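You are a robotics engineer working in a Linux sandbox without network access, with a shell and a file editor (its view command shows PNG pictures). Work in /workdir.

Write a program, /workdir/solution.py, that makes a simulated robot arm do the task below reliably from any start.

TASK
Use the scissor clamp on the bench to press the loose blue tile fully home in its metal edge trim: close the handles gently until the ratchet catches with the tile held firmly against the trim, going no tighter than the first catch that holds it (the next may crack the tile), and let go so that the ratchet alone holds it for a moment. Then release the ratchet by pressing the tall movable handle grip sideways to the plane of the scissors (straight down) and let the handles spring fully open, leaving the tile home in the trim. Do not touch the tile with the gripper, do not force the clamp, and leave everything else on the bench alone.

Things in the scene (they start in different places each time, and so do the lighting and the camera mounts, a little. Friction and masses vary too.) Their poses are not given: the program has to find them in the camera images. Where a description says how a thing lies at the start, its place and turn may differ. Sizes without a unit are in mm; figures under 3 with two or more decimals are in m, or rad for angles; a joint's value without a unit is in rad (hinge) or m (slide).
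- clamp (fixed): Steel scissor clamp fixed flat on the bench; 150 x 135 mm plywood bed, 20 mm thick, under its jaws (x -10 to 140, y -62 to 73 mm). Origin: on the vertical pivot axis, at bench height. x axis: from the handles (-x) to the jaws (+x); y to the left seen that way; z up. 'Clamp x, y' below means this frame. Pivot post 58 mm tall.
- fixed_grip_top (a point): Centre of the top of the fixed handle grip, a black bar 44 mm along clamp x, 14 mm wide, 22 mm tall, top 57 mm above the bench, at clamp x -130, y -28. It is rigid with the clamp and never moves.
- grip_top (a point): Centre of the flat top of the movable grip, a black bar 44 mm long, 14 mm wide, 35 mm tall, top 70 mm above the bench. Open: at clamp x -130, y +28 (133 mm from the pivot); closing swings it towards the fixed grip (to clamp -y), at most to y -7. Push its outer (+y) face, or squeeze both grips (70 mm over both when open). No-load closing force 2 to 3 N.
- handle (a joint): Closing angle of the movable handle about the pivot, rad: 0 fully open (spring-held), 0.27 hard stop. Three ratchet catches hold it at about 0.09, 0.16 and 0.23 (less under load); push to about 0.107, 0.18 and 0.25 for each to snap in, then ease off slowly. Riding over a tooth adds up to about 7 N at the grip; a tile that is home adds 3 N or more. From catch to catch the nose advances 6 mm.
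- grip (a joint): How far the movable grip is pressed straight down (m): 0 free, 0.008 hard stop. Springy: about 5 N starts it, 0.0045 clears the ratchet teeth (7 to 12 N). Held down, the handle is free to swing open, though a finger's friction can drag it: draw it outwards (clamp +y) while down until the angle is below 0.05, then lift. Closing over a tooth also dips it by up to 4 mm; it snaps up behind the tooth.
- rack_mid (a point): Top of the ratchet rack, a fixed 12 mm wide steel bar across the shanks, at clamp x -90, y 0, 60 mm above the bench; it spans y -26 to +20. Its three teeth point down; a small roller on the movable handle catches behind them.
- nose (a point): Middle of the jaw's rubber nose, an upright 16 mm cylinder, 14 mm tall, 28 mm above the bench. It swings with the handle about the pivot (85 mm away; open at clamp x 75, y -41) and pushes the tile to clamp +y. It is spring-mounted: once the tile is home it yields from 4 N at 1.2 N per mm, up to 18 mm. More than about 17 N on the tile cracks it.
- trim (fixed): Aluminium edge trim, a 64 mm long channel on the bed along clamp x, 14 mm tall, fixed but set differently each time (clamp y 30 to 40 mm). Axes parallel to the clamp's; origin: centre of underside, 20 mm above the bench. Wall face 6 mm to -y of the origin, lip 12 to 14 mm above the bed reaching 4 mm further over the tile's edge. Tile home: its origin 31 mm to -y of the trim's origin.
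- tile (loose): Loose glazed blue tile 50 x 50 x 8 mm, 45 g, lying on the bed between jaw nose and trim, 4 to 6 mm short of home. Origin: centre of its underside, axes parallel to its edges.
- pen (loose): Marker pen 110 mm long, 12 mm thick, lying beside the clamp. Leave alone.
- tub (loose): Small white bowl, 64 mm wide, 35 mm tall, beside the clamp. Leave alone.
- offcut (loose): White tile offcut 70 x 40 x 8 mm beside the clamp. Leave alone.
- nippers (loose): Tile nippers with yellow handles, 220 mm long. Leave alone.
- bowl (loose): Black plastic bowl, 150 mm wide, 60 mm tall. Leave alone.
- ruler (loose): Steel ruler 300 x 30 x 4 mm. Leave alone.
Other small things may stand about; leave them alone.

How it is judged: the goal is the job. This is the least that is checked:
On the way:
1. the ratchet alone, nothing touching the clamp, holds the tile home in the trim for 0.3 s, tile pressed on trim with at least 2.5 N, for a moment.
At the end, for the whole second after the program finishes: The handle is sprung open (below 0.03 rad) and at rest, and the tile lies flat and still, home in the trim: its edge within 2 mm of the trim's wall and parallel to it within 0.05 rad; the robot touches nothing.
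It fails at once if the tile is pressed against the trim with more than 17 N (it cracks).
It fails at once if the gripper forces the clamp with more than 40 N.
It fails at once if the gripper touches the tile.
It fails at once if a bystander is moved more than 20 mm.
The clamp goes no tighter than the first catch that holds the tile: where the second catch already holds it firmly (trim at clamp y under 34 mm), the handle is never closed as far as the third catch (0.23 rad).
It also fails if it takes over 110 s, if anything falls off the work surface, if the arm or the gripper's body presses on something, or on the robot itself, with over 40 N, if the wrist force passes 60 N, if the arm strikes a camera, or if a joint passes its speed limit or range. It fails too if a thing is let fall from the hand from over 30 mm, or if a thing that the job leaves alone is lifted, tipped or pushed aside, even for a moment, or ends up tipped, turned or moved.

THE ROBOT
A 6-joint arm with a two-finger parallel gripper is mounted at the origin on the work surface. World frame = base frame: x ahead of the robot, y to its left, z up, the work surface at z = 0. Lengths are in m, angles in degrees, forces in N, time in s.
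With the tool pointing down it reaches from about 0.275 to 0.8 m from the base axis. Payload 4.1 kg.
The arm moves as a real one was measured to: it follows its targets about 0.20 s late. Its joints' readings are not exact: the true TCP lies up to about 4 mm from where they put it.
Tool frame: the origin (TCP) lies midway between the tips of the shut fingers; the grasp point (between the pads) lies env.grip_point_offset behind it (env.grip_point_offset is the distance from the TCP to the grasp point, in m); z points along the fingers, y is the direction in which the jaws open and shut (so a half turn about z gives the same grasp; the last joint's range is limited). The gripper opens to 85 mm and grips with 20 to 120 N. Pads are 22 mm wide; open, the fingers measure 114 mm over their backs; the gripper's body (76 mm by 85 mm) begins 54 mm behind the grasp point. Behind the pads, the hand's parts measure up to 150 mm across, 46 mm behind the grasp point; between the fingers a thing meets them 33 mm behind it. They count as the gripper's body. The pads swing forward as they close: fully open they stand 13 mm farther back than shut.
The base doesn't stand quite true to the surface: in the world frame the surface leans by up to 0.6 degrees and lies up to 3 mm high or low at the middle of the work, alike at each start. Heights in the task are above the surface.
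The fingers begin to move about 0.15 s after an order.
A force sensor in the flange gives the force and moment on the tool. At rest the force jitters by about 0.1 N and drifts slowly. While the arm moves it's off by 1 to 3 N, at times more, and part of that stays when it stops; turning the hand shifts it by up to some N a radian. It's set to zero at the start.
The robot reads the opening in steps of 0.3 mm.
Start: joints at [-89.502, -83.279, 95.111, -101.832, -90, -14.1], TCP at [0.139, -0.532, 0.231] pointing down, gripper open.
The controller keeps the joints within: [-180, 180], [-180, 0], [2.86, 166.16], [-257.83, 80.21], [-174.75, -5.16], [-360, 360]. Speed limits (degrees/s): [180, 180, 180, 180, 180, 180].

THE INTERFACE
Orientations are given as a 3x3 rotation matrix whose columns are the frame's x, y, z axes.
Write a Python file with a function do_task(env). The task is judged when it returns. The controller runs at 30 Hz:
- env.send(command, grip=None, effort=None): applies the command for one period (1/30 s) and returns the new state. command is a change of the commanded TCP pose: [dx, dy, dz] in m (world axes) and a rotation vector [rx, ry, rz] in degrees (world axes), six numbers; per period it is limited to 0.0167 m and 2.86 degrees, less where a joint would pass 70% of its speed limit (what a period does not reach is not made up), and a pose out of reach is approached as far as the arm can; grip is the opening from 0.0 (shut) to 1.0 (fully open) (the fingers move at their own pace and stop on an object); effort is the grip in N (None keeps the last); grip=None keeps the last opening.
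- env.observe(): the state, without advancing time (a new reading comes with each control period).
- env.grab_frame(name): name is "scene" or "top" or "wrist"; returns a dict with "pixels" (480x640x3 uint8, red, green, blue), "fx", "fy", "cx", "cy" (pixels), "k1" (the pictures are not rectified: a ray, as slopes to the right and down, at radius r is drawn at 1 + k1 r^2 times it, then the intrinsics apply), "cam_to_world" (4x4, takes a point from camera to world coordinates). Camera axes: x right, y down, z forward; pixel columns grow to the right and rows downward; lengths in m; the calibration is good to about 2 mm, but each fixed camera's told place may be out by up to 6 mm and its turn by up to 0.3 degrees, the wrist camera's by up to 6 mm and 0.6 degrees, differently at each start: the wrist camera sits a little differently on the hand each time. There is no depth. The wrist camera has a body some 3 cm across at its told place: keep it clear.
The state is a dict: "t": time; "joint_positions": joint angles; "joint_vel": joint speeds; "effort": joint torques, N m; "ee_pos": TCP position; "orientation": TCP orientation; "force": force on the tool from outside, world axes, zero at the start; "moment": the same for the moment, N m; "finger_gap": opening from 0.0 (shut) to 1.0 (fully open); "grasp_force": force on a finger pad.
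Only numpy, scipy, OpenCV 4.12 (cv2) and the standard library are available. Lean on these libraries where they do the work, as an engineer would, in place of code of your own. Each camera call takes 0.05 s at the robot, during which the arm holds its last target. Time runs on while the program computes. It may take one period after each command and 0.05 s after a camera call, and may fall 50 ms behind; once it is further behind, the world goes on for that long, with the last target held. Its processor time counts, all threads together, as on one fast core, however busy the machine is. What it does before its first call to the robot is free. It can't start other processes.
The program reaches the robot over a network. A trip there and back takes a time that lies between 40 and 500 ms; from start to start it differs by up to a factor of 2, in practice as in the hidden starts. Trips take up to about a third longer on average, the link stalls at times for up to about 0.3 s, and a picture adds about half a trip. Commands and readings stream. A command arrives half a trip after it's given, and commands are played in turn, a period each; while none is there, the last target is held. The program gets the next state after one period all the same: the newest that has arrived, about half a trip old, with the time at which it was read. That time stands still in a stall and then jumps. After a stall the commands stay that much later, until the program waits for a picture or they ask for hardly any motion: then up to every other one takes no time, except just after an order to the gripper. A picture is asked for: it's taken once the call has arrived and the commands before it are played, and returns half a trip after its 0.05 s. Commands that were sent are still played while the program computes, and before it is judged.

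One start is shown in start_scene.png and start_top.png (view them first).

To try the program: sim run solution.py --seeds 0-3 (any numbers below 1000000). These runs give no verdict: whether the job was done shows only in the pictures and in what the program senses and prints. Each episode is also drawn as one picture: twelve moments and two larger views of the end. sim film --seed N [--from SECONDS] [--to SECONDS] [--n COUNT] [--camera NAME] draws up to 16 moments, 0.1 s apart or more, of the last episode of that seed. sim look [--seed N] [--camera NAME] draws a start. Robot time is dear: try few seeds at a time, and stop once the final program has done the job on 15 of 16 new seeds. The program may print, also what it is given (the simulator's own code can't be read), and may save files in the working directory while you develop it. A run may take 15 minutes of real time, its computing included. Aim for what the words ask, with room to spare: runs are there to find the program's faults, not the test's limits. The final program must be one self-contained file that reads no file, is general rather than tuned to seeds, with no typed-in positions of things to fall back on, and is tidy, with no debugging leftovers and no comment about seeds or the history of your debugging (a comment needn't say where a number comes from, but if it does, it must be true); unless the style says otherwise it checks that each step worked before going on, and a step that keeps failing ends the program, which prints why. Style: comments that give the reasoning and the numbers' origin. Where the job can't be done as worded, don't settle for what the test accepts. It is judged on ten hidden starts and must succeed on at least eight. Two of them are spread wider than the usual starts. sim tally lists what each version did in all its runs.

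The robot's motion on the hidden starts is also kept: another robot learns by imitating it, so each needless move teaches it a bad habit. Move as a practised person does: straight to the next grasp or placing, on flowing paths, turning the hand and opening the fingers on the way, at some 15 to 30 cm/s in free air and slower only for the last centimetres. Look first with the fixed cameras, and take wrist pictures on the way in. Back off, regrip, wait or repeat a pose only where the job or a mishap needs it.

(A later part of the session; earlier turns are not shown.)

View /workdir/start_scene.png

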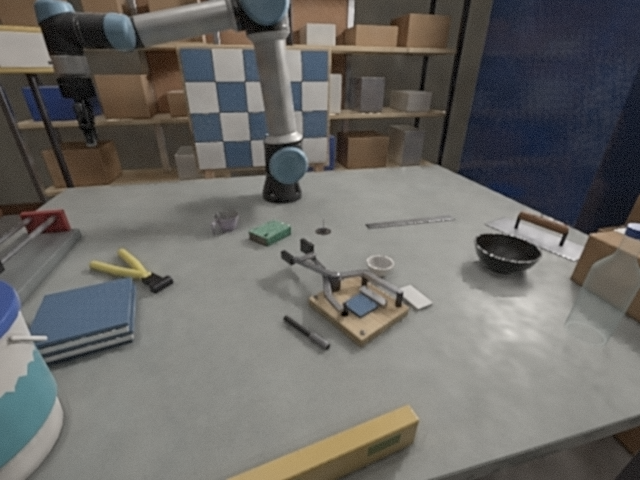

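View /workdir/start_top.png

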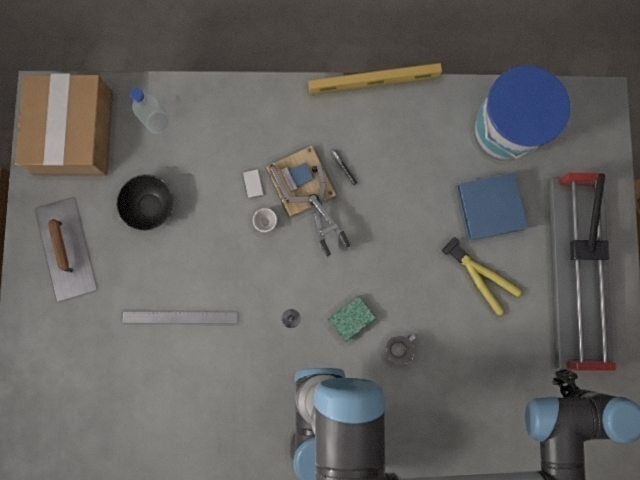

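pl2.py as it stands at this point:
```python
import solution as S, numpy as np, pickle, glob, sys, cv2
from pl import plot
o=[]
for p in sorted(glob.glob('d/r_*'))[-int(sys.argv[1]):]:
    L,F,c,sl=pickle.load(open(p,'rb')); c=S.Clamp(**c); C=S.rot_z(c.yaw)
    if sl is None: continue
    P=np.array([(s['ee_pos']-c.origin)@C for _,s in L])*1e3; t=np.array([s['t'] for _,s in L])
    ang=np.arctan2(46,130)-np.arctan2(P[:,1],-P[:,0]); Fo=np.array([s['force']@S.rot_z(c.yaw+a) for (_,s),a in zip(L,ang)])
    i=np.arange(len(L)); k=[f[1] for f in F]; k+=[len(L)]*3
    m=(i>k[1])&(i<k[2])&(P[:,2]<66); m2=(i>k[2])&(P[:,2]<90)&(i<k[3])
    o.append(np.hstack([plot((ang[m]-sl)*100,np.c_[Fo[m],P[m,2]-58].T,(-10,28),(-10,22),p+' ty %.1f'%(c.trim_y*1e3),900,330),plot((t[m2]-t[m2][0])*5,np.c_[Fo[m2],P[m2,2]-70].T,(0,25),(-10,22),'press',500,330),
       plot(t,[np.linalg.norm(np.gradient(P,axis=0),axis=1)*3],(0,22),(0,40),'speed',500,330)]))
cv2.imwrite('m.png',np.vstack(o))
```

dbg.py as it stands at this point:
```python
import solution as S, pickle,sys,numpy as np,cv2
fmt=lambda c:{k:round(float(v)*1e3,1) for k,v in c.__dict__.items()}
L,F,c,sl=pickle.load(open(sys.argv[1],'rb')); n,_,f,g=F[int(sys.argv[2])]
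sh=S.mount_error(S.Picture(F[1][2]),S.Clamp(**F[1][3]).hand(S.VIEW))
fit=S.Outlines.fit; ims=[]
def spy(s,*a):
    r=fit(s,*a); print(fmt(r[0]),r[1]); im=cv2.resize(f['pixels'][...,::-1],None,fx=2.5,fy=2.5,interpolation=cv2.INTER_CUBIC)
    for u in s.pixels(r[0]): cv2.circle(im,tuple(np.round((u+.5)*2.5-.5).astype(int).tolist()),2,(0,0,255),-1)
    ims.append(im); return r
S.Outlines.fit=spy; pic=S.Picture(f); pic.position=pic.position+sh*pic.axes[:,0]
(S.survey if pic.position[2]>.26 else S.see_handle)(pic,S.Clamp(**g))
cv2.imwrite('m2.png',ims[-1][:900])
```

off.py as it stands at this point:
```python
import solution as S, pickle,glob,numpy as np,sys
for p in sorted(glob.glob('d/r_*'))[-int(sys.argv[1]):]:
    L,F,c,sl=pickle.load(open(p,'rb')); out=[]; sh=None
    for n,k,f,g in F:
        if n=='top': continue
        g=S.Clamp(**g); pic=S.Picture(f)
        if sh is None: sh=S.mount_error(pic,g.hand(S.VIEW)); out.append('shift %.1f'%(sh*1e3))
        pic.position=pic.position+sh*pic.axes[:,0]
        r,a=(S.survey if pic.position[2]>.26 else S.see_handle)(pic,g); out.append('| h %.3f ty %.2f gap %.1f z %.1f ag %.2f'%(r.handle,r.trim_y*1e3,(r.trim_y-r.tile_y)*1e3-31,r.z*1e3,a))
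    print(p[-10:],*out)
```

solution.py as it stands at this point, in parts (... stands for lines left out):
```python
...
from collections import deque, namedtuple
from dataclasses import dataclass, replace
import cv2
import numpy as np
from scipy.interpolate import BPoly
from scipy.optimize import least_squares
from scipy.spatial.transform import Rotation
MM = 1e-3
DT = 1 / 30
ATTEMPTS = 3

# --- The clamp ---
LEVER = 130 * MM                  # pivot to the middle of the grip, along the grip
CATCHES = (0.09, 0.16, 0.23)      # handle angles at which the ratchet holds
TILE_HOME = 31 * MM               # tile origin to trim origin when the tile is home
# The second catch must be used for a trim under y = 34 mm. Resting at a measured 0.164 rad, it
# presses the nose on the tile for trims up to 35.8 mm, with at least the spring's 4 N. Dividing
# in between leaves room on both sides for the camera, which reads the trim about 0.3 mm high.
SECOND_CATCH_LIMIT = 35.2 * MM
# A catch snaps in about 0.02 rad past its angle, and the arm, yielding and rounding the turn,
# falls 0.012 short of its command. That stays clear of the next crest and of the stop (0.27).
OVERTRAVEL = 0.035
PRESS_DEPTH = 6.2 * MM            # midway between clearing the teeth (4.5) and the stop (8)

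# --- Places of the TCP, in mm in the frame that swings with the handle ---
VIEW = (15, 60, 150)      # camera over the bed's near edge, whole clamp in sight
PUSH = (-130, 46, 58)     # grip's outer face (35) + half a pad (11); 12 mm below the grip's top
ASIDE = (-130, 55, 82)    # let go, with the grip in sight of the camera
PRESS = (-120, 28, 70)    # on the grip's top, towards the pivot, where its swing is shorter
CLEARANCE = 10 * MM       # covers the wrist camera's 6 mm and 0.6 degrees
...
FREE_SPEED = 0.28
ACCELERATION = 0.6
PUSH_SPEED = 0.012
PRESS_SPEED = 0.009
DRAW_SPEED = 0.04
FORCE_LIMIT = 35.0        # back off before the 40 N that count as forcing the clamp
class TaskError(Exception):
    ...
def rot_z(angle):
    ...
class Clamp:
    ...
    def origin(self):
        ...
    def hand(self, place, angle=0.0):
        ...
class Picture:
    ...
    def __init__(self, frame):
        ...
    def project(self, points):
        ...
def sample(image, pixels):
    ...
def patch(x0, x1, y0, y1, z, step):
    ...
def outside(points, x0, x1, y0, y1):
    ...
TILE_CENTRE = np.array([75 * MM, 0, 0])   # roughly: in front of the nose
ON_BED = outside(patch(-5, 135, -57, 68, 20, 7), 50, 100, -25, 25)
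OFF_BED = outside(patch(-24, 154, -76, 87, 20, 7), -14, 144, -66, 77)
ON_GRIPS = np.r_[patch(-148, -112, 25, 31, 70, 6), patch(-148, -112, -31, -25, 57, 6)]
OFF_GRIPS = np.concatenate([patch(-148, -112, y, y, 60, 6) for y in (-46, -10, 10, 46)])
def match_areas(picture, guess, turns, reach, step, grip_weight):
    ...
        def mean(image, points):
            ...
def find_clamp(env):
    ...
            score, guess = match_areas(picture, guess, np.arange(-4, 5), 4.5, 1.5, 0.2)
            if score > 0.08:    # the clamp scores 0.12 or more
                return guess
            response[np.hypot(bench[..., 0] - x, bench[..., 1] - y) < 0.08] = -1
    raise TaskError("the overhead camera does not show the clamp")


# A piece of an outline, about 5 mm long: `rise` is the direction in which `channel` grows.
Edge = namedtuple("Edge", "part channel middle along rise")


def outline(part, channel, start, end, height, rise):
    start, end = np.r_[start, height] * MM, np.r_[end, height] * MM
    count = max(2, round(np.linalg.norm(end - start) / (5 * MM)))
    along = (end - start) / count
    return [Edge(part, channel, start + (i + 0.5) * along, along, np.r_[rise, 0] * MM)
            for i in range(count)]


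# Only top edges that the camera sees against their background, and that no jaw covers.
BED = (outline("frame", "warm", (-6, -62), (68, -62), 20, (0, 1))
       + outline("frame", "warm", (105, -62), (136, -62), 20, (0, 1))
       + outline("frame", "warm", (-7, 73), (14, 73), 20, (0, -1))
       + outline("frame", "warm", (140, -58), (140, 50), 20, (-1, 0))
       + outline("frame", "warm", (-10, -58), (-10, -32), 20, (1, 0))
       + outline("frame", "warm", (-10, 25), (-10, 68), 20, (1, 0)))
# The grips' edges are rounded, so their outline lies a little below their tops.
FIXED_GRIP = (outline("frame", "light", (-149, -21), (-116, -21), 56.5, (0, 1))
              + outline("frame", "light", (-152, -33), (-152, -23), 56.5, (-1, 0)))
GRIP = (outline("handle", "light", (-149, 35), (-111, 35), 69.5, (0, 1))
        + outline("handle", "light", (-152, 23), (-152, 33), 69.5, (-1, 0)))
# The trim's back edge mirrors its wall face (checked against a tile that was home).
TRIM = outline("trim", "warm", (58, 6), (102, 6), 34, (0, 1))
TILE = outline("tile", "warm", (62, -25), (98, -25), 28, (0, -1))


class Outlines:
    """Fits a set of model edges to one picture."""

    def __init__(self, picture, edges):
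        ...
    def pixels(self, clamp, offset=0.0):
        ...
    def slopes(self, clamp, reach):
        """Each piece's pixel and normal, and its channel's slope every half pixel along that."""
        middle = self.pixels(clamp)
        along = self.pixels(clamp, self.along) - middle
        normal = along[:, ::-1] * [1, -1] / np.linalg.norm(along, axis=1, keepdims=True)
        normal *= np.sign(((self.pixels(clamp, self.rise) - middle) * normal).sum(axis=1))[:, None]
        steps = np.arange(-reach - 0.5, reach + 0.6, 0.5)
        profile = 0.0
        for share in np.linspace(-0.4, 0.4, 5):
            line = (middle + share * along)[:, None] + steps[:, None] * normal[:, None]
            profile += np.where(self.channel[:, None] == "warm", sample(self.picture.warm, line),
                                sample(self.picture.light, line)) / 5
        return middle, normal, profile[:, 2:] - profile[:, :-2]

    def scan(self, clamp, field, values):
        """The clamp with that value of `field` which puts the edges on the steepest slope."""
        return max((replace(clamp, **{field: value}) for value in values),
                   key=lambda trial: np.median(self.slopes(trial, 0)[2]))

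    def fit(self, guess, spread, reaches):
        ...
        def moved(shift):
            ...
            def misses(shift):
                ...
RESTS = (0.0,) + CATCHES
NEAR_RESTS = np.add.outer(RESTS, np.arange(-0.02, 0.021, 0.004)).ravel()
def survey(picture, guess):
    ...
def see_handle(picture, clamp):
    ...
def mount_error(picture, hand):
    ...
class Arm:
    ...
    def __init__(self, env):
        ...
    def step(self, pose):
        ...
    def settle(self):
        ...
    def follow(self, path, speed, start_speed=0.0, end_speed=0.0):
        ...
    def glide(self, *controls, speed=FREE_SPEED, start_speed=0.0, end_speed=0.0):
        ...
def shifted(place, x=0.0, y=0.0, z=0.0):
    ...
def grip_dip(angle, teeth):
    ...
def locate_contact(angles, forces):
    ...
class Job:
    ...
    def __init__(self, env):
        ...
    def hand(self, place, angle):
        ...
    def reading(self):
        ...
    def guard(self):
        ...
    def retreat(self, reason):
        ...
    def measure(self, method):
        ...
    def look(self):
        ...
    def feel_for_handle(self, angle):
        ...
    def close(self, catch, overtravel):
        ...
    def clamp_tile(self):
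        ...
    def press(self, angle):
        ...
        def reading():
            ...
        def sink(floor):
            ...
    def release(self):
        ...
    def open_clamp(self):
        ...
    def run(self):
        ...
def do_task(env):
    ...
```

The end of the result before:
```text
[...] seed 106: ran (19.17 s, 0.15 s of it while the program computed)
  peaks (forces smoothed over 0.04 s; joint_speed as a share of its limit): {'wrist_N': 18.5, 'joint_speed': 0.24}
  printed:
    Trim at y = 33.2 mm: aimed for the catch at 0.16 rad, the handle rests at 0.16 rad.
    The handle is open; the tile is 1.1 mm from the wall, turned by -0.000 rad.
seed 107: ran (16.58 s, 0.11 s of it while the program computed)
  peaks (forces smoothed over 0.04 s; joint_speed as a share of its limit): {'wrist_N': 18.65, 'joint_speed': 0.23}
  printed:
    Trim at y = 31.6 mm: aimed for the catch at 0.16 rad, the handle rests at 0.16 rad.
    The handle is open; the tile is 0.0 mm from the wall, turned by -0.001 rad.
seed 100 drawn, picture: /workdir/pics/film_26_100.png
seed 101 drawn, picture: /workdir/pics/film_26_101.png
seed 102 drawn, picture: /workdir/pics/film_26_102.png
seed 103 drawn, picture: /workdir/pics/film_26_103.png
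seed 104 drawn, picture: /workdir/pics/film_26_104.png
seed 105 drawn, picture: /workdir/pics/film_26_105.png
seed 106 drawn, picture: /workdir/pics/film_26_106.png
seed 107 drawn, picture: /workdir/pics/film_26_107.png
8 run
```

```bash
cd /workdir; cat solution.py tail.py > dev.py; sim run dev.py --seeds 106 | grep -v drawn; python3 off.py 1; python3 pl2.py 1; python3 dbg.py $(ls d/r_*|tail -1) 3; python3 -c "
import cv2,numpy as np
a=cv2.imread('m.png');b=cv2.imread('m2.png');b=cv2.resize(b[100:650,200:900],None,fx=2,fy=2)
cv2.imwrite('m.png',np.vstack([a[:,:1400],b]))"
```

View /workdir/m.png

View /workdir/pics/film_26_106.png

```text
seed 106: ran (19.02 s, 0.09 s of it while the program computed)
  peaks (forces smoothed over 0.04 s; joint_speed as a share of its limit): {'wrist_N': 18.62, 'joint_speed': 0.24}
  printed:
    Trim at y = 33.1 mm: aimed for the catch at 0.16 rad, the handle rests at 0.16 rad.
    The handle is open; the tile is 0.8 mm from the wall, turned by -0.002 rad.
    d/r_1799226840392.pkl slack mm -1.78
1 run
840392.pkl shift -3.0 | h 0.001 ty 33.14 gap 6.4 z -2.6 ag 1.00 | h 0.162 ty 33.14 gap 6.4 z -2.6 ag 1.00 | h -0.000 ty 32.93 gap 0.8 z -2.5 ag 1.00
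{'x': 558.4, 'y': -73.6, 'z': -2.2, 'yaw': -42.7, 'roll': -0.9, 'pitch': -5.0, 'handle': 0.0, 'trim_y': 35.0, 'tile_y': 0.0, 'tile_turn': 0.0} 1.0
{'x': 558.4, 'y': -73.6, 'z': -2.5, 'yaw': -42.6, 'roll': -1.0, 'pitch': -7.5, 'handle': -0.4, 'trim_y': 32.9, 'tile_y': 1.1, 'tile_turn': -1.8} 1.0
```

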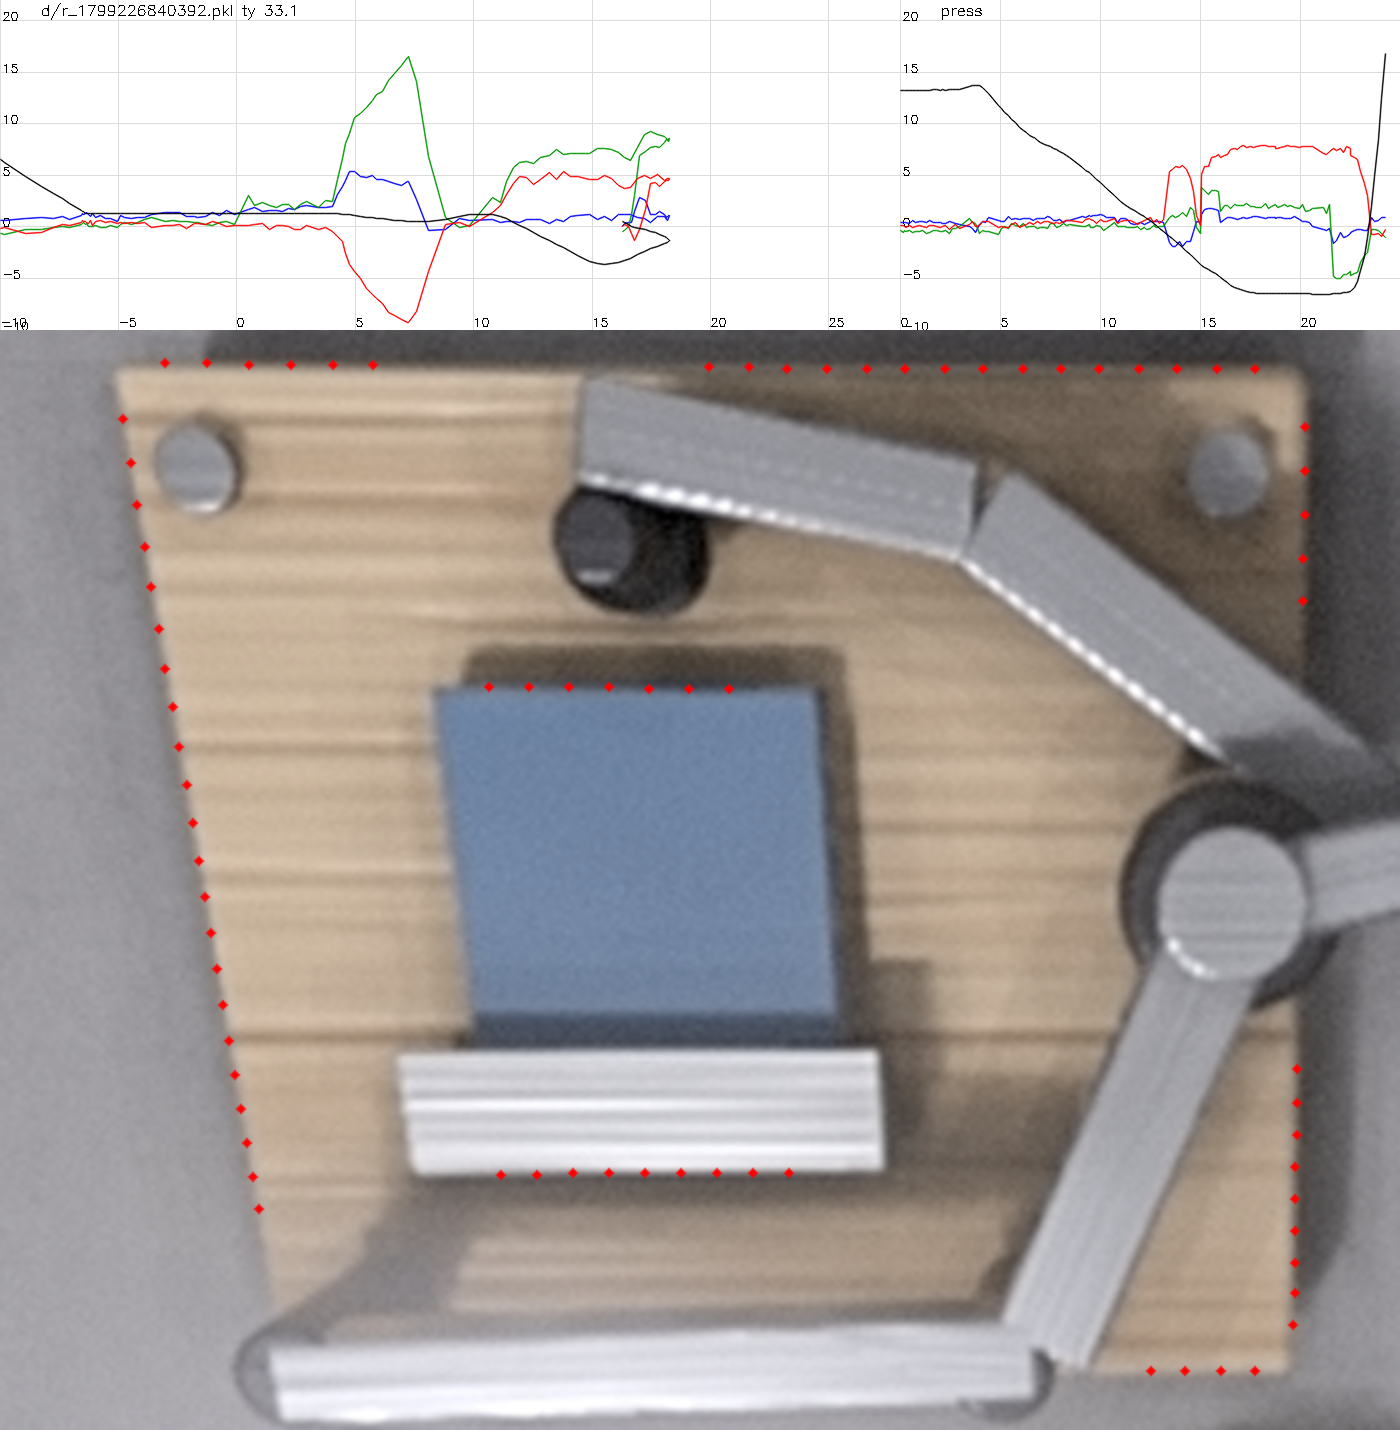

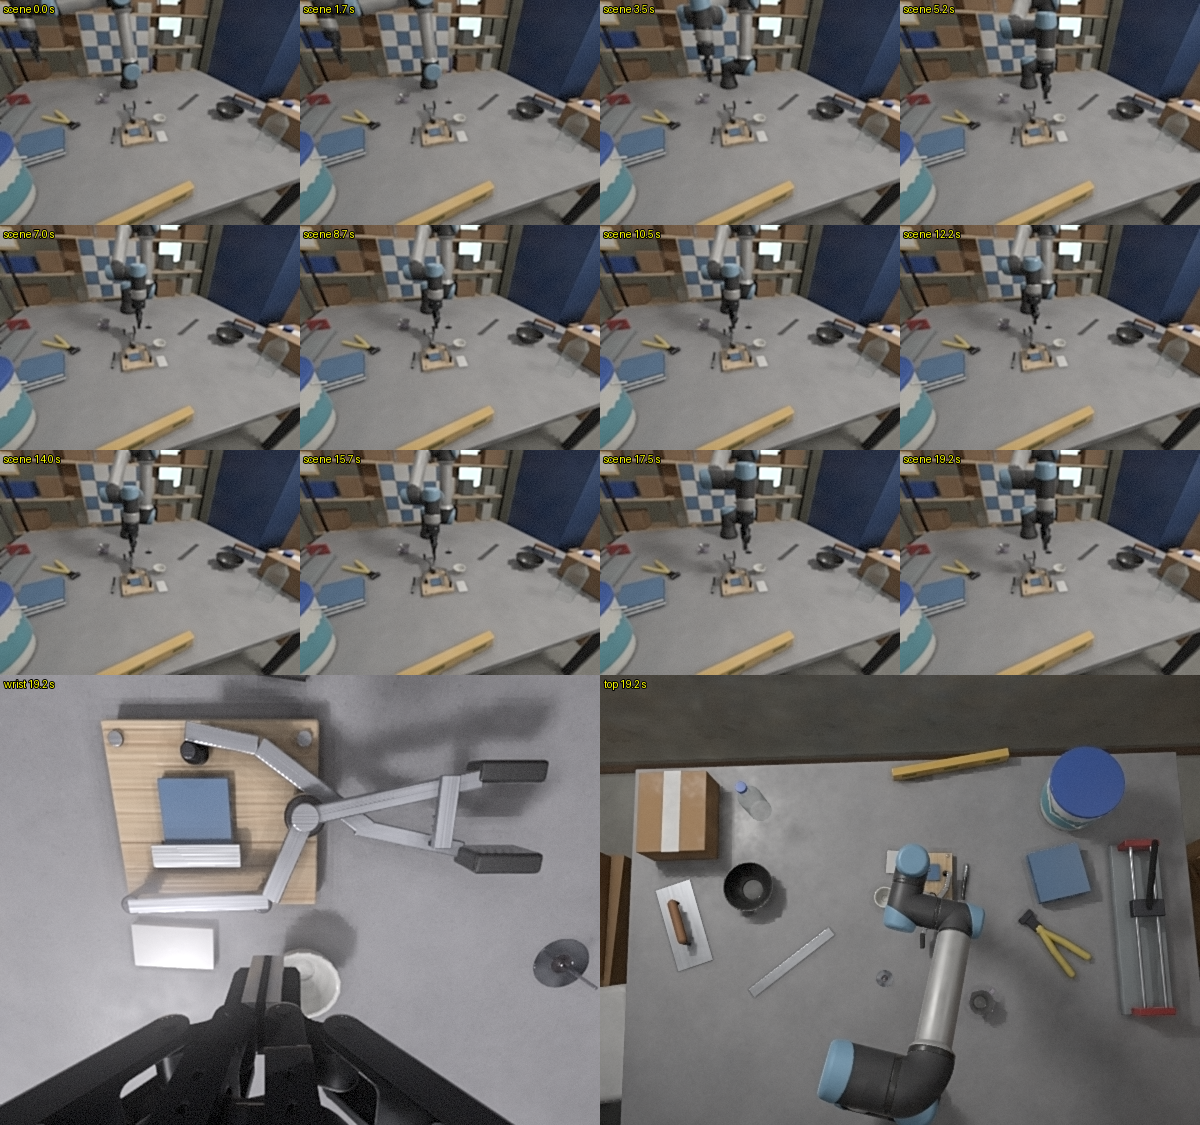

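```bash
cd /workdir; cp solution.py v1.py; python3 - <<'E'
s=open('solution.py').read()
def rep(a,b):
    global s
    assert s.count(a)==1,a
    s=s.replace(a,b)
rep('''# A piece of an outline, about 5 mm long: `rise` is the direction in which `channel` grows.''',
'''# A piece of an outline, about 5 mm long: `rise` is the direction in which `channel` grows.
# Channel "any" stands for a change of either channel, up or down.''')
rep('''# The trim's back edge mirrors its wall face (checked against a tile that was home).
TRIM = outline("trim", "warm", (58, 6), (102, 6), 34, (0, 1))''','''# The trim's lip, and its back edge, which mirrors the wall face. The metal may be lighter or
# darker than the bed, and a shadow can pass for one edge, but not for two 16 mm apart.
TRIM = (outline("trim", "any", (58, -10), (102, -10), 33.5, (0, 1))
        + outline("trim", "any", (58, 6), (102, 6), 34, (0, 1)))''')
rep('''        profile = 0.0
        for share in np.linspace(-0.4, 0.4, 5):
            line = (middle + share * along)[:, None] + steps[:, None] * normal[:, None]
            profile += np.where(self.channel[:, None] == "warm", sample(self.picture.warm, line),
                                sample(self.picture.light, line)) / 5
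        return middle, normal, profile[:, 2:] - profile[:, :-2]
''','''        lines = [(middle + share * along)[:, None] + steps[:, None] * normal[:, None]
                 for share in np.linspace(-0.4, 0.4, 5)]

        def slope(image):
            profile = np.mean([sample(image, line) for line in lines], axis=0)
            return profile[:, 2:] - profile[:, :-2]

        warm, light = slope(self.picture.warm), slope(self.picture.light)
        channel = self.channel[:, None]
        return middle, normal, np.select([channel == "warm", channel == "light"], [warm, light],
                                         np.hypot(warm, light))
''')
rep('''        """The clamp with that value of `field` which puts the edges on the steepest slope."""
        return max((replace(clamp, **{field: value}) for value in values),
                   key=lambda trial: np.median(self.slopes(trial, 0)[2]))''','''        """The clamp with that value of `field` which puts the edges on the steepest slopes.

        On a log scale, all pieces lying on some edge beats half of them lying on a strong one.
        """
        return max((replace(clamp, **{field: value}) for value in values),
                   key=lambda trial: np.log(np.maximum(self.slopes(trial, 0)[2], 1)).mean())''')
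open('solution.py','w').write(s)
E
sed 's/import solution as S/import v1 as S/' off.py > off1.py; python3 off1.py 13; echo; python3 off.py 13
cat > prof.py <<'E'
import solution as S, pickle,glob,numpy as np,cv2
from dataclasses import replace
seen=set();o=[]
for p in sorted(glob.glob('d/r_*')):
    L,F,c,sl=pickle.load(open(p,'rb')); key=round(F[1][3]['y'],2),round(F[1][3]['yaw'],1)
    if key in seen: continue
    seen.add(key); pic=S.Picture(F[1][2]); r,a=S.survey(pic,S.Clamp(**F[1][3]))
    O=S.Outlines(pic,S.TRIM); d=np.arange(-8,8.1,.5); sc=np.array([np.log(np.maximum(O.slopes(replace(r,trim_y=r.trim_y+x*1e-3),0)[2],1)).mean() for x in d])
    m,n,s=O.slopes(r,3); pk=lambda s:(s.mean(0).argmax()/2-3,round(float(s.mean(0).max())))
    print(p[-10:],'best %.2f next %.2f'%(sc[abs(d)<1].max(),sc[abs(d)>=2].max()),pk(s[:9]),pk(s[9:]))
    X,Y=np.meshgrid(np.arange(120,40,-.25),np.arange(-25,20,.25)); P=np.dstack([X,Y+r.trim_y*1e3,X*0+34]).reshape(-1,3)*1e-3
    P=r.origin+S.Rotation.from_euler('xyz',[r.roll,r.pitch,r.yaw]).apply(P); im=S.sample(F[1][2]['pixels'],pic.project(P).reshape(*X.shape,2))[...,::-1].copy()
    im[[60,124],::6]=(0,0,255); o.append(im)
o+=[o[0]*0]*(-len(o)%3); cv2.imwrite('m.png',cv2.resize(np.vstack([np.hstack(o[i:i+3]) for i in range(0,len(o),3)]),None,fx=1.5,fy=1.5))
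E
python3 prof.py
```

View /workdir/m.png

```text
309242.pkl shift 0.3 | h -0.003 ty 35.19 gap 5.2 z -2.6 ag 1.00 | h 0.234 ty 35.12 gap 5.2 z -2.6 ag 1.00
310992.pkl shift -2.1 | h 0.002 ty 34.98 gap 4.7 z -1.9 ag 1.00 | h 0.234 ty 35.00 gap 4.7 z -1.9 ag 1.00
314706.pkl shift -3.0 | h -0.001 ty 37.60 gap 5.3 z -4.8 ag 1.00 | h 0.240 ty 37.46 gap 5.2 z -4.9 ag 0.70 | h 0.002 ty 37.55 gap -0.1 z -5.0 ag 1.00
424512.pkl shift -0.3 | h 0.003 ty 34.46 gap 4.3 z -9.2 ag 0.70 | h 0.005 ty 34.47 gap 4.4 z -9.2 ag 0.70 | h 0.004 ty 34.44 gap 4.3 z -9.3 ag 0.70
436775.pkl shift 0.3 | h -0.003 ty 35.19 gap 5.2 z -2.6 ag 1.00 | h 0.234 ty 35.12 gap 5.2 z -2.6 ag 1.00 | h -0.002 ty 35.04 gap 0.2 z -2.5 ag 1.00
437408.pkl shift -4.5 | h -0.000 ty 34.84 gap 6.4 z -6.7 ag 1.00 | h 0.246 ty 34.88 gap 6.4 z -6.7 ag 0.67 | h 0.000 ty 34.79 gap 0.4 z -6.7 ag 1.00
438638.pkl shift -2.1 | h 0.002 ty 35.08 gap 4.8 z -1.8 ag 1.00 | h 0.234 ty 35.03 gap 4.7 z -2.0 ag 1.00 | h 0.005 ty 34.83 gap 0.1 z -1.9 ag 1.00
562604.pkl shift -0.3 | h 0.003 ty 34.46 gap 4.3 z -9.2 ag 0.70 | h 0.162 ty 34.48 gap 4.3 z -9.3 ag 1.00 | h 0.002 ty 34.51 gap 0.1 z -9.3 ag 0.90
563780.pkl shift 0.3 | h -0.003 ty 35.19 gap 5.2 z -2.6 ag 1.00 | h 0.165 ty 35.12 gap 5.2 z -2.6 ag 1.00 | h -0.002 ty 35.03 gap 0.3 z -2.6 ag 1.00
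565736.pkl shift -4.3 | h -0.003 ty 36.79 gap 4.9 z -0.6 ag 1.00 | h 0.233 ty 36.89 gap 4.9 z -1.2 ag 1.00 | h -0.005 ty 36.79 gap 0.2 z -0.6 ag 1.00
567055.pkl shift 0.9 | h 0.001 ty 39.26 gap 4.6 z -3.1 ag 1.00 | h 0.235 ty 39.29 gap 4.6 z -3.2 ag 1.00 | h -0.001 ty 39.29 gap 0.3 z -3.1 ag 1.00
690532.pkl shift -3.0 | h 0.001 ty 40.51 gap 5.5 z -2.8 ag 1.00 | h 0.170 ty 40.51 gap 5.5 z -2.8 ag 1.00 | h 0.238 ty 40.51 gap 5.5 z -2.8 ag 1.00 | h 0.237 ty 40.56 gap 0.1 z -2.8 ag 1.00 | h 0.004 ty 40.34 gap 0.3 z -2.7 ag 1.00
840392.pkl shift -3.0 | h 0.001 ty 33.14 gap 6.4 z -2.6 ag 1.00 | h 0.162 ty 33.14 gap 6.4 z -2.6 ag 1.00 | h -0.000 ty 32.93 gap 0.8 z -2.5 ag 1.00

309242.pkl shift 0.3 | h -0.003 ty 34.69 gap 4.7 z -2.6 ag 0.89 | h 0.234 ty 35.12 gap 5.2 z -2.6 ag 1.00
310992.pkl shift -2.1 | h 0.003 ty 34.54 gap 4.2 z -1.9 ag 0.94 | h 0.234 ty 35.00 gap 4.7 z -1.9 ag 1.00
314706.pkl shift -3.0 | h -0.001 ty 37.57 gap 5.3 z -4.8 ag 1.00 | h 0.240 ty 37.46 gap 5.2 z -4.9 ag 0.70 | h 0.001 ty 37.50 gap -0.1 z -5.0 ag 1.00
424512.pkl shift -0.3 | h 0.003 ty 34.43 gap 4.3 z -9.2 ag 0.70 | h 0.004 ty 34.44 gap 4.3 z -9.2 ag 0.70 | h 0.004 ty 34.42 gap 4.3 z -9.3 ag 0.70
436775.pkl shift 0.3 | h -0.003 ty 34.69 gap 4.7 z -2.6 ag 0.89 | h 0.234 ty 35.12 gap 5.2 z -2.6 ag 1.00 | h -0.002 ty 34.67 gap -0.2 z -2.5 ag 1.00
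437408.pkl shift -4.5 | h -0.000 ty 34.63 gap 6.2 z -6.7 ag 1.00 | h 0.246 ty 34.88 gap 6.4 z -6.7 ag 0.67 | h -0.000 ty 34.68 gap 0.2 z -6.7 ag 1.00
438638.pkl shift -2.1 | h 0.002 ty 34.64 gap 4.4 z -1.9 ag 0.83 | h 0.234 ty 35.03 gap 4.7 z -2.0 ag 1.00 | h 0.005 ty 34.50 gap -0.2 z -2.0 ag 1.00
562604.pkl shift -0.3 | h 0.003 ty 34.43 gap 4.3 z -9.2 ag 0.70 | h 0.162 ty 34.48 gap 4.3 z -9.3 ag 1.00 | h 0.002 ty 34.48 gap 0.1 z -9.3 ag 0.90
563780.pkl shift 0.3 | h -0.003 ty 34.69 gap 4.7 z -2.6 ag 0.89 | h 0.165 ty 35.12 gap 5.2 z -2.6 ag 1.00 | h -0.002 ty 34.71 gap -0.0 z -2.6 ag 1.00
565736.pkl shift -4.3 | h -0.004 ty 36.82 gap 4.8 z -0.6 ag 1.00 | h 0.233 ty 36.89 gap 4.9 z -1.2 ag 1.00 | h -0.005 ty 36.86 gap 0.3 z -0.6 ag 0.94
567055.pkl shift 0.9 | h 0.000 ty 39.26 gap 4.6 z -3.1 ag 0.83 | h 0.235 ty 39.29 gap 4.6 z -3.2 ag 1.00 | h -0.001 ty 39.48 gap 0.5 z -3.1 ag 0.83
690532.pkl shift -3.0 | h 0.001 ty 40.25 gap 5.2 z -2.8 ag 1.00 | h 0.170 ty 40.51 gap 5.5 z -2.8 ag 1.00 | h 0.238 ty 40.51 gap 5.5 z -2.8 ag 1.00 | h 0.236 ty 40.27 gap -0.2 z -2.8 ag 1.00 | h 0.003 ty 40.24 gap 0.2 z -2.7 ag 1.00
840392.pkl shift -3.0 | h 0.000 ty 32.41 gap 5.7 z -2.6 ag 1.00 | h 0.162 ty 33.14 gap 6.4 z -2.6 ag 1.00 | h -0.001 ty 32.28 gap 0.1 z -2.5 ag 1.00
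309242.pkl best 2.76 next 1.73 (np.float64(0.0), 15) (np.float64(0.0), 19)
310992.pkl best 2.87 next 1.88 (np.float64(0.5), 41) (np.float64(-0.5), 9)
314706.pkl best 3.21 next 1.95 (np.float64(0.0), 38) (np.float64(0.0), 16)
424512.pkl best 3.04 next 1.99 (np.float64(-0.5), 39) (np.float64(0.5), 11)
437408.pkl best 3.10 next 2.32 (np.float64(-0.5), 50) (np.float64(0.5), 16)
565736.pkl best 2.94 next 2.00 (np.float64(0.0), 44) (np.float64(0.0), 8)
567055.pkl best 2.87 next 1.61 (np.float64(-0.5), 36) (np.float64(0.5), 10)
690532.pkl best 3.11 next 1.78 (np.float64(-0.5), 38) (np.float64(0.5), 18)
840392.pkl best 3.83 next 2.35 (np.float64(-0.5), 55) (np.float64(0.5), 52)
```

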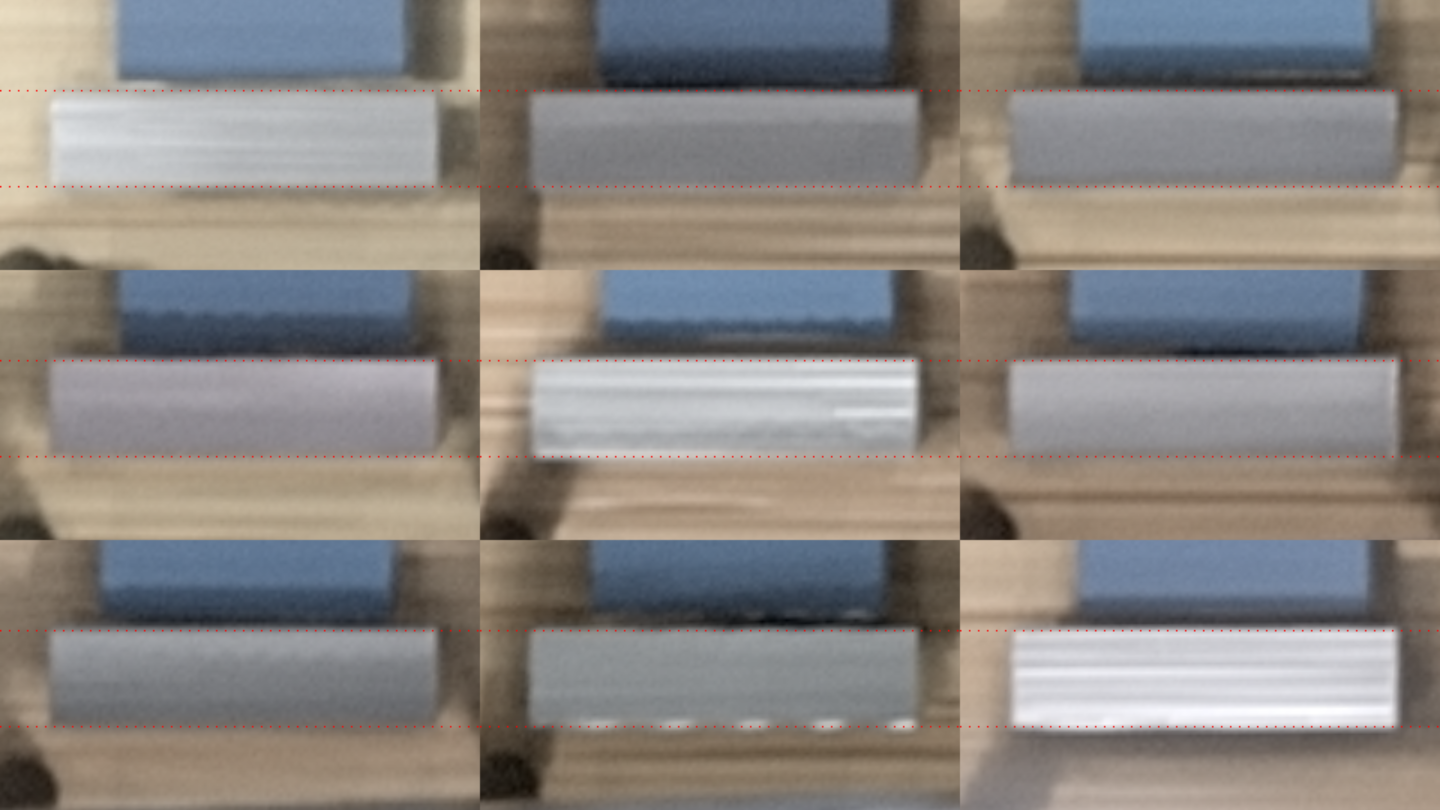

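```bash
cd /workdir; python3 - <<'E'
s=open('solution.py').read()
a='''# in between leaves room on both sides for the camera, which reads the trim about 0.3 mm high.
SECOND_CATCH_LIMIT = 35.2 * MM'''
assert a in s
s=s.replace(a,'''# in between leaves room on both sides for the camera's error of some 0.3 mm.
SECOND_CATCH_LIMIT = 35.0 * MM''')
open('solution.py','w').write(s)
E
awk 'length>100{print FILENAME": "FNR}' solution.py; sim run solution.py --seeds 200-207 | grep -v -e printed
```

```text
seed 200: ran (18.01 s, 0.08 s of it while the program computed)
  peaks (forces smoothed over 0.04 s; joint_speed as a share of its limit): {'wrist_N': 18.84, 'joint_speed': 0.3}
    Trim at y = 36.2 mm: aimed for the catch at 0.23 rad, the handle rests at 0.23 rad.
    The handle is open; the tile is 0.0 mm from the wall, turned by -0.006 rad.
seed 201: ran (20.49 s, 0.15 s of it while the program computed)
  peaks (forces smoothed over 0.04 s; joint_speed as a share of its limit): {'wrist_N': 16.58, 'joint_speed': 0.24}
    Trim at y = 35.7 mm: aimed for the catch at 0.23 rad, the handle rests at 0.23 rad.
    The handle is open; the tile is 0.0 mm from the wall, turned by -0.000 rad.
seed 202: ran (17.87 s, 0.17 s of it while the program computed)
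  peaks (forces smoothed over 0.04 s; joint_speed as a share of its limit): {'wrist_N': 17.04, 'joint_speed': 0.28}
    Trim at y = 30.9 mm: aimed for the catch at 0.16 rad, the handle rests at 0.16 rad.
    The handle is open; the tile is 0.0 mm from the wall, turned by -0.010 rad.
seed 203: ran (18.45 s, 0.17 s of it while the program computed)
  peaks (forces smoothed over 0.04 s; joint_speed as a share of its limit): {'wrist_N': 17.71, 'joint_speed': 0.29}
    Trim at y = 38.5 mm: aimed for the catch at 0.23 rad, the handle rests at 0.23 rad.
    The handle is open; the tile is 0.3 mm from the wall, turned by 0.001 rad.
seed 204: ran (18.27 s)
  peaks (forces smoothed over 0.04 s; joint_speed as a share of its limit): {'wrist_N': 17.45, 'joint_speed': 0.27}
    Trim at y = 32.7 mm: aimed for the catch at 0.16 rad, the handle rests at 0.16 rad.
    The handle is open; the tile is 0.0 mm from the wall, turned by -0.011 rad.
seed 205: ran (18.89 s, 0.14 s of it while the program computed)
  peaks (forces smoothed over 0.04 s; joint_speed as a share of its limit): {'wrist_N': 18.24, 'joint_speed': 0.26}
    Trim at y = 32.1 mm: aimed for the catch at 0.16 rad, the handle rests at 0.16 rad.
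    The handle is open; the tile is 0.0 mm from the wall, turned by 0.005 rad.
seed 206: ran (18.38 s, 0.42 s of it while the program computed)
  peaks (forces smoothed over 0.04 s; joint_speed as a share of its limit): {'wrist_N': 16.21, 'joint_speed': 0.25}
    Trim at y = 31.7 mm: aimed for the catch at 0.16 rad, the handle rests at 0.16 rad.
    The handle is open; the tile is -0.2 mm from the wall, turned by -0.001 rad.
seed 207: ran (17.62 s, 0.06 s of it while the program computed)
  peaks (forces smoothed over 0.04 s; joint_speed as a share of its limit): {'wrist_N': 17.37, 'joint_speed': 0.25}
    Trim at y = 35.3 mm: aimed for the catch at 0.23 rad, the handle rests at 0.23 rad.
    The handle is open; the tile is 0.1 mm from the wall, turned by 0.002 rad.
seed 200 drawn, picture: /workdir/pics/film_35_200.png
seed 201 drawn, picture: /workdir/pics/film_35_201.png
seed 202 drawn, picture: /workdir/pics/film_35_202.png
seed 203 drawn, picture: /workdir/pics/film_35_203.png
seed 204 drawn, picture: /workdir/pics/film_35_204.png
seed 205 drawn, picture: /workdir/pics/film_35_205.png
seed 206 drawn, picture: /workdir/pics/film_35_206.png
seed 207 drawn, picture: /workdir/pics/film_35_207.png
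8 run
```

```bash
cd /workdir; sim run solution.py --seeds 208-215 | grep -v -e printed -e drawn; python3 -c "
import cv2,glob,numpy as np
I=[cv2.resize(cv2.imread(glob.glob(f'pics/film_*_{s}.png')[0])[675:,:600],(480,360)) for s in range(200,216)]
cv2.imwrite('m.png',np.vstack([np.hstack(I[i:i+4]) for i in range(0,16,4)]))"; sim tally
```

View /workdir/m.png

```text
seed 208: ran (18.79 s, 0.12 s of it while the program computed)
  peaks (forces smoothed over 0.04 s; joint_speed as a share of its limit): {'wrist_N': 15.75, 'joint_speed': 0.25}
    Trim at y = 38.4 mm: aimed for the catch at 0.23 rad, the handle rests at 0.23 rad.
    The handle is open; the tile is 0.3 mm from the wall, turned by -0.000 rad.
seed 209: ran (18.45 s, 0.18 s of it while the program computed)
  peaks (forces smoothed over 0.04 s; joint_speed as a share of its limit): {'wrist_N': 18.56, 'joint_speed': 0.28}
    Trim at y = 38.2 mm: aimed for the catch at 0.23 rad, the handle rests at 0.23 rad.
    The handle is open; the tile is 0.2 mm from the wall, turned by -0.001 rad.
seed 210: ran (19.72 s, 0.11 s of it while the program computed)
  peaks (forces smoothed over 0.04 s; joint_speed as a share of its limit): {'wrist_N': 18.62, 'joint_speed': 0.26}
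    Trim at y = 36.6 mm: aimed for the catch at 0.23 rad, the handle rests at 0.23 rad.
    The handle is open; the tile is 0.1 mm from the wall, turned by 0.007 rad.
seed 211: ran (19.64 s, 0.22 s of it while the program computed)
  peaks (forces smoothed over 0.04 s; joint_speed as a share of its limit): {'wrist_N': 17.55, 'joint_speed': 0.25}
    Trim at y = 39.9 mm: aimed for the catch at 0.23 rad, the handle rests at 0.23 rad.
    The handle is open; the tile is -0.4 mm from the wall, turned by 0.002 rad.
seed 212: ran (18.67 s, 0.06 s of it while the program computed)
  peaks (forces smoothed over 0.04 s; joint_speed as a share of its limit): {'wrist_N': 16.46, 'joint_speed': 0.21}
    Trim at y = 32.3 mm: aimed for the catch at 0.16 rad, the handle rests at 0.16 rad.
    The handle is open; the tile is -0.1 mm from the wall, turned by -0.000 rad.
seed 213: ran (20.44 s, 0.11 s of it while the program computed)
  peaks (forces smoothed over 0.04 s; joint_speed as a share of its limit): {'wrist_N': 16.0, 'joint_speed': 0.26}
    Trim at y = 38.8 mm: aimed for the catch at 0.23 rad, the handle rests at 0.23 rad.
    The handle is open; the tile is 0.2 mm from the wall, turned by -0.000 rad.
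seed 214: ran (18.24 s, 0.29 s of it while the program computed)
  peaks (forces smoothed over 0.04 s; joint_speed as a share of its limit): {'wrist_N': 15.82, 'joint_speed': 0.21}
    Trim at y = 38.0 mm: aimed for the catch at 0.23 rad, the handle rests at 0.23 rad.
    The handle is open; the tile is -0.3 mm from the wall, turned by 0.009 rad.
seed 215: ran (16.76 s, 0.19 s of it while the program computed)
  peaks (forces smoothed over 0.04 s; joint_speed as a share of its limit): {'wrist_N': 15.42, 'joint_speed': 0.21}
    Trim at y = 31.7 mm: aimed for the catch at 0.16 rad, the handle rests at 0.16 rad.
    The handle is open; the tile is 0.3 mm from the wall, turned by 0.004 rad.
8 run
version 1, p0.py: 1 runs, on seeds 1; peak wrist force 0 N, highest fall 0 mm, largest shift of a thing to be left alone 0 mm
version 2, p1.py: 3 runs, on seeds 1-3; peak wrist force 1 N, highest fall 0 mm, largest shift of a thing to be left alone 0 mm
version 3, p2.py: 2 runs, on seeds 1-2; peak wrist force 17 N, highest fall 0 mm, largest shift of a thing to be left alone 0 mm
version 4, dev.py: 3 runs, on seeds 1-3; peak wrist force 62 N, highest fall 0 mm, largest shift of a thing to be left alone 0 mm
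version 5, dev.py: 4 runs, on seeds 1,3-5; peak wrist force 28 N, highest fall 0 mm, largest shift of a thing to be left alone 0 mm
version 6, dev.py: 4 runs, on seeds 1,4,6-7; peak wrist force 18 N, highest fall 0 mm, largest shift of a thing to be left alone 0 mm
version 7, fault.py: 1 runs, on seeds 8; peak wrist force 16 N, highest fall 0 mm, largest shift of a thing to be left alone 0 mm
version 8, solution.py: 8 runs, on seeds 100-107; peak wrist force 20 N, highest fall 0 mm, largest shift of a thing to be left alone 0 mm
version 9, dev.py: 1 runs, on seeds 106; peak wrist force 19 N, highest fall 0 mm, largest shift of a thing to be left alone 0 mm
version 10, solution.py as it stands: 16 runs, on seeds 200-215; peak wrist force 19 N, highest fall 0 mm, largest shift of a thing to be left alone 0 mm
```

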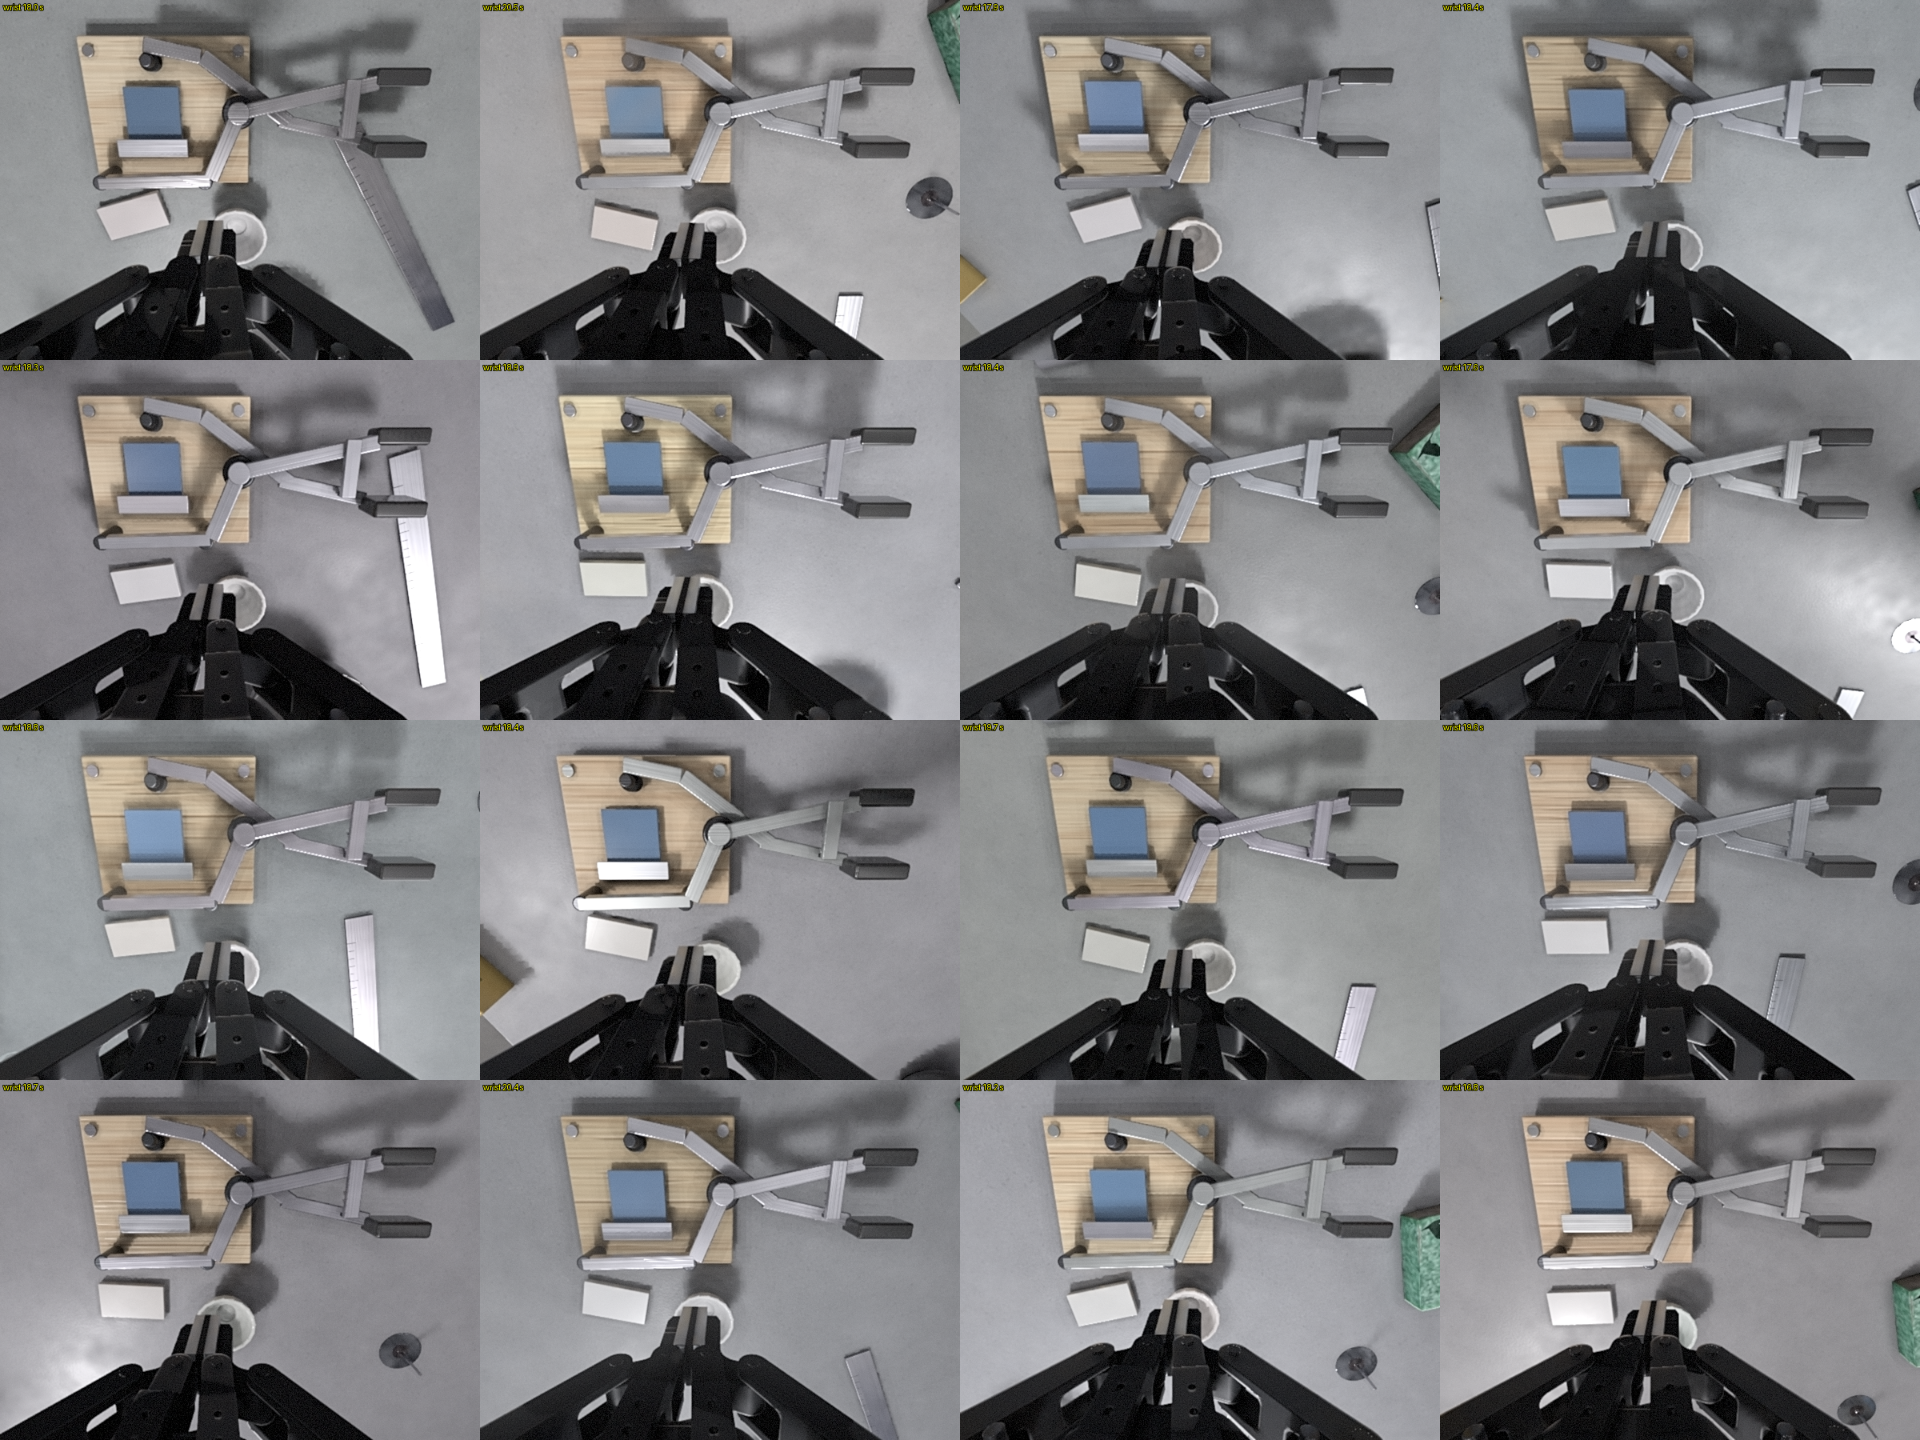

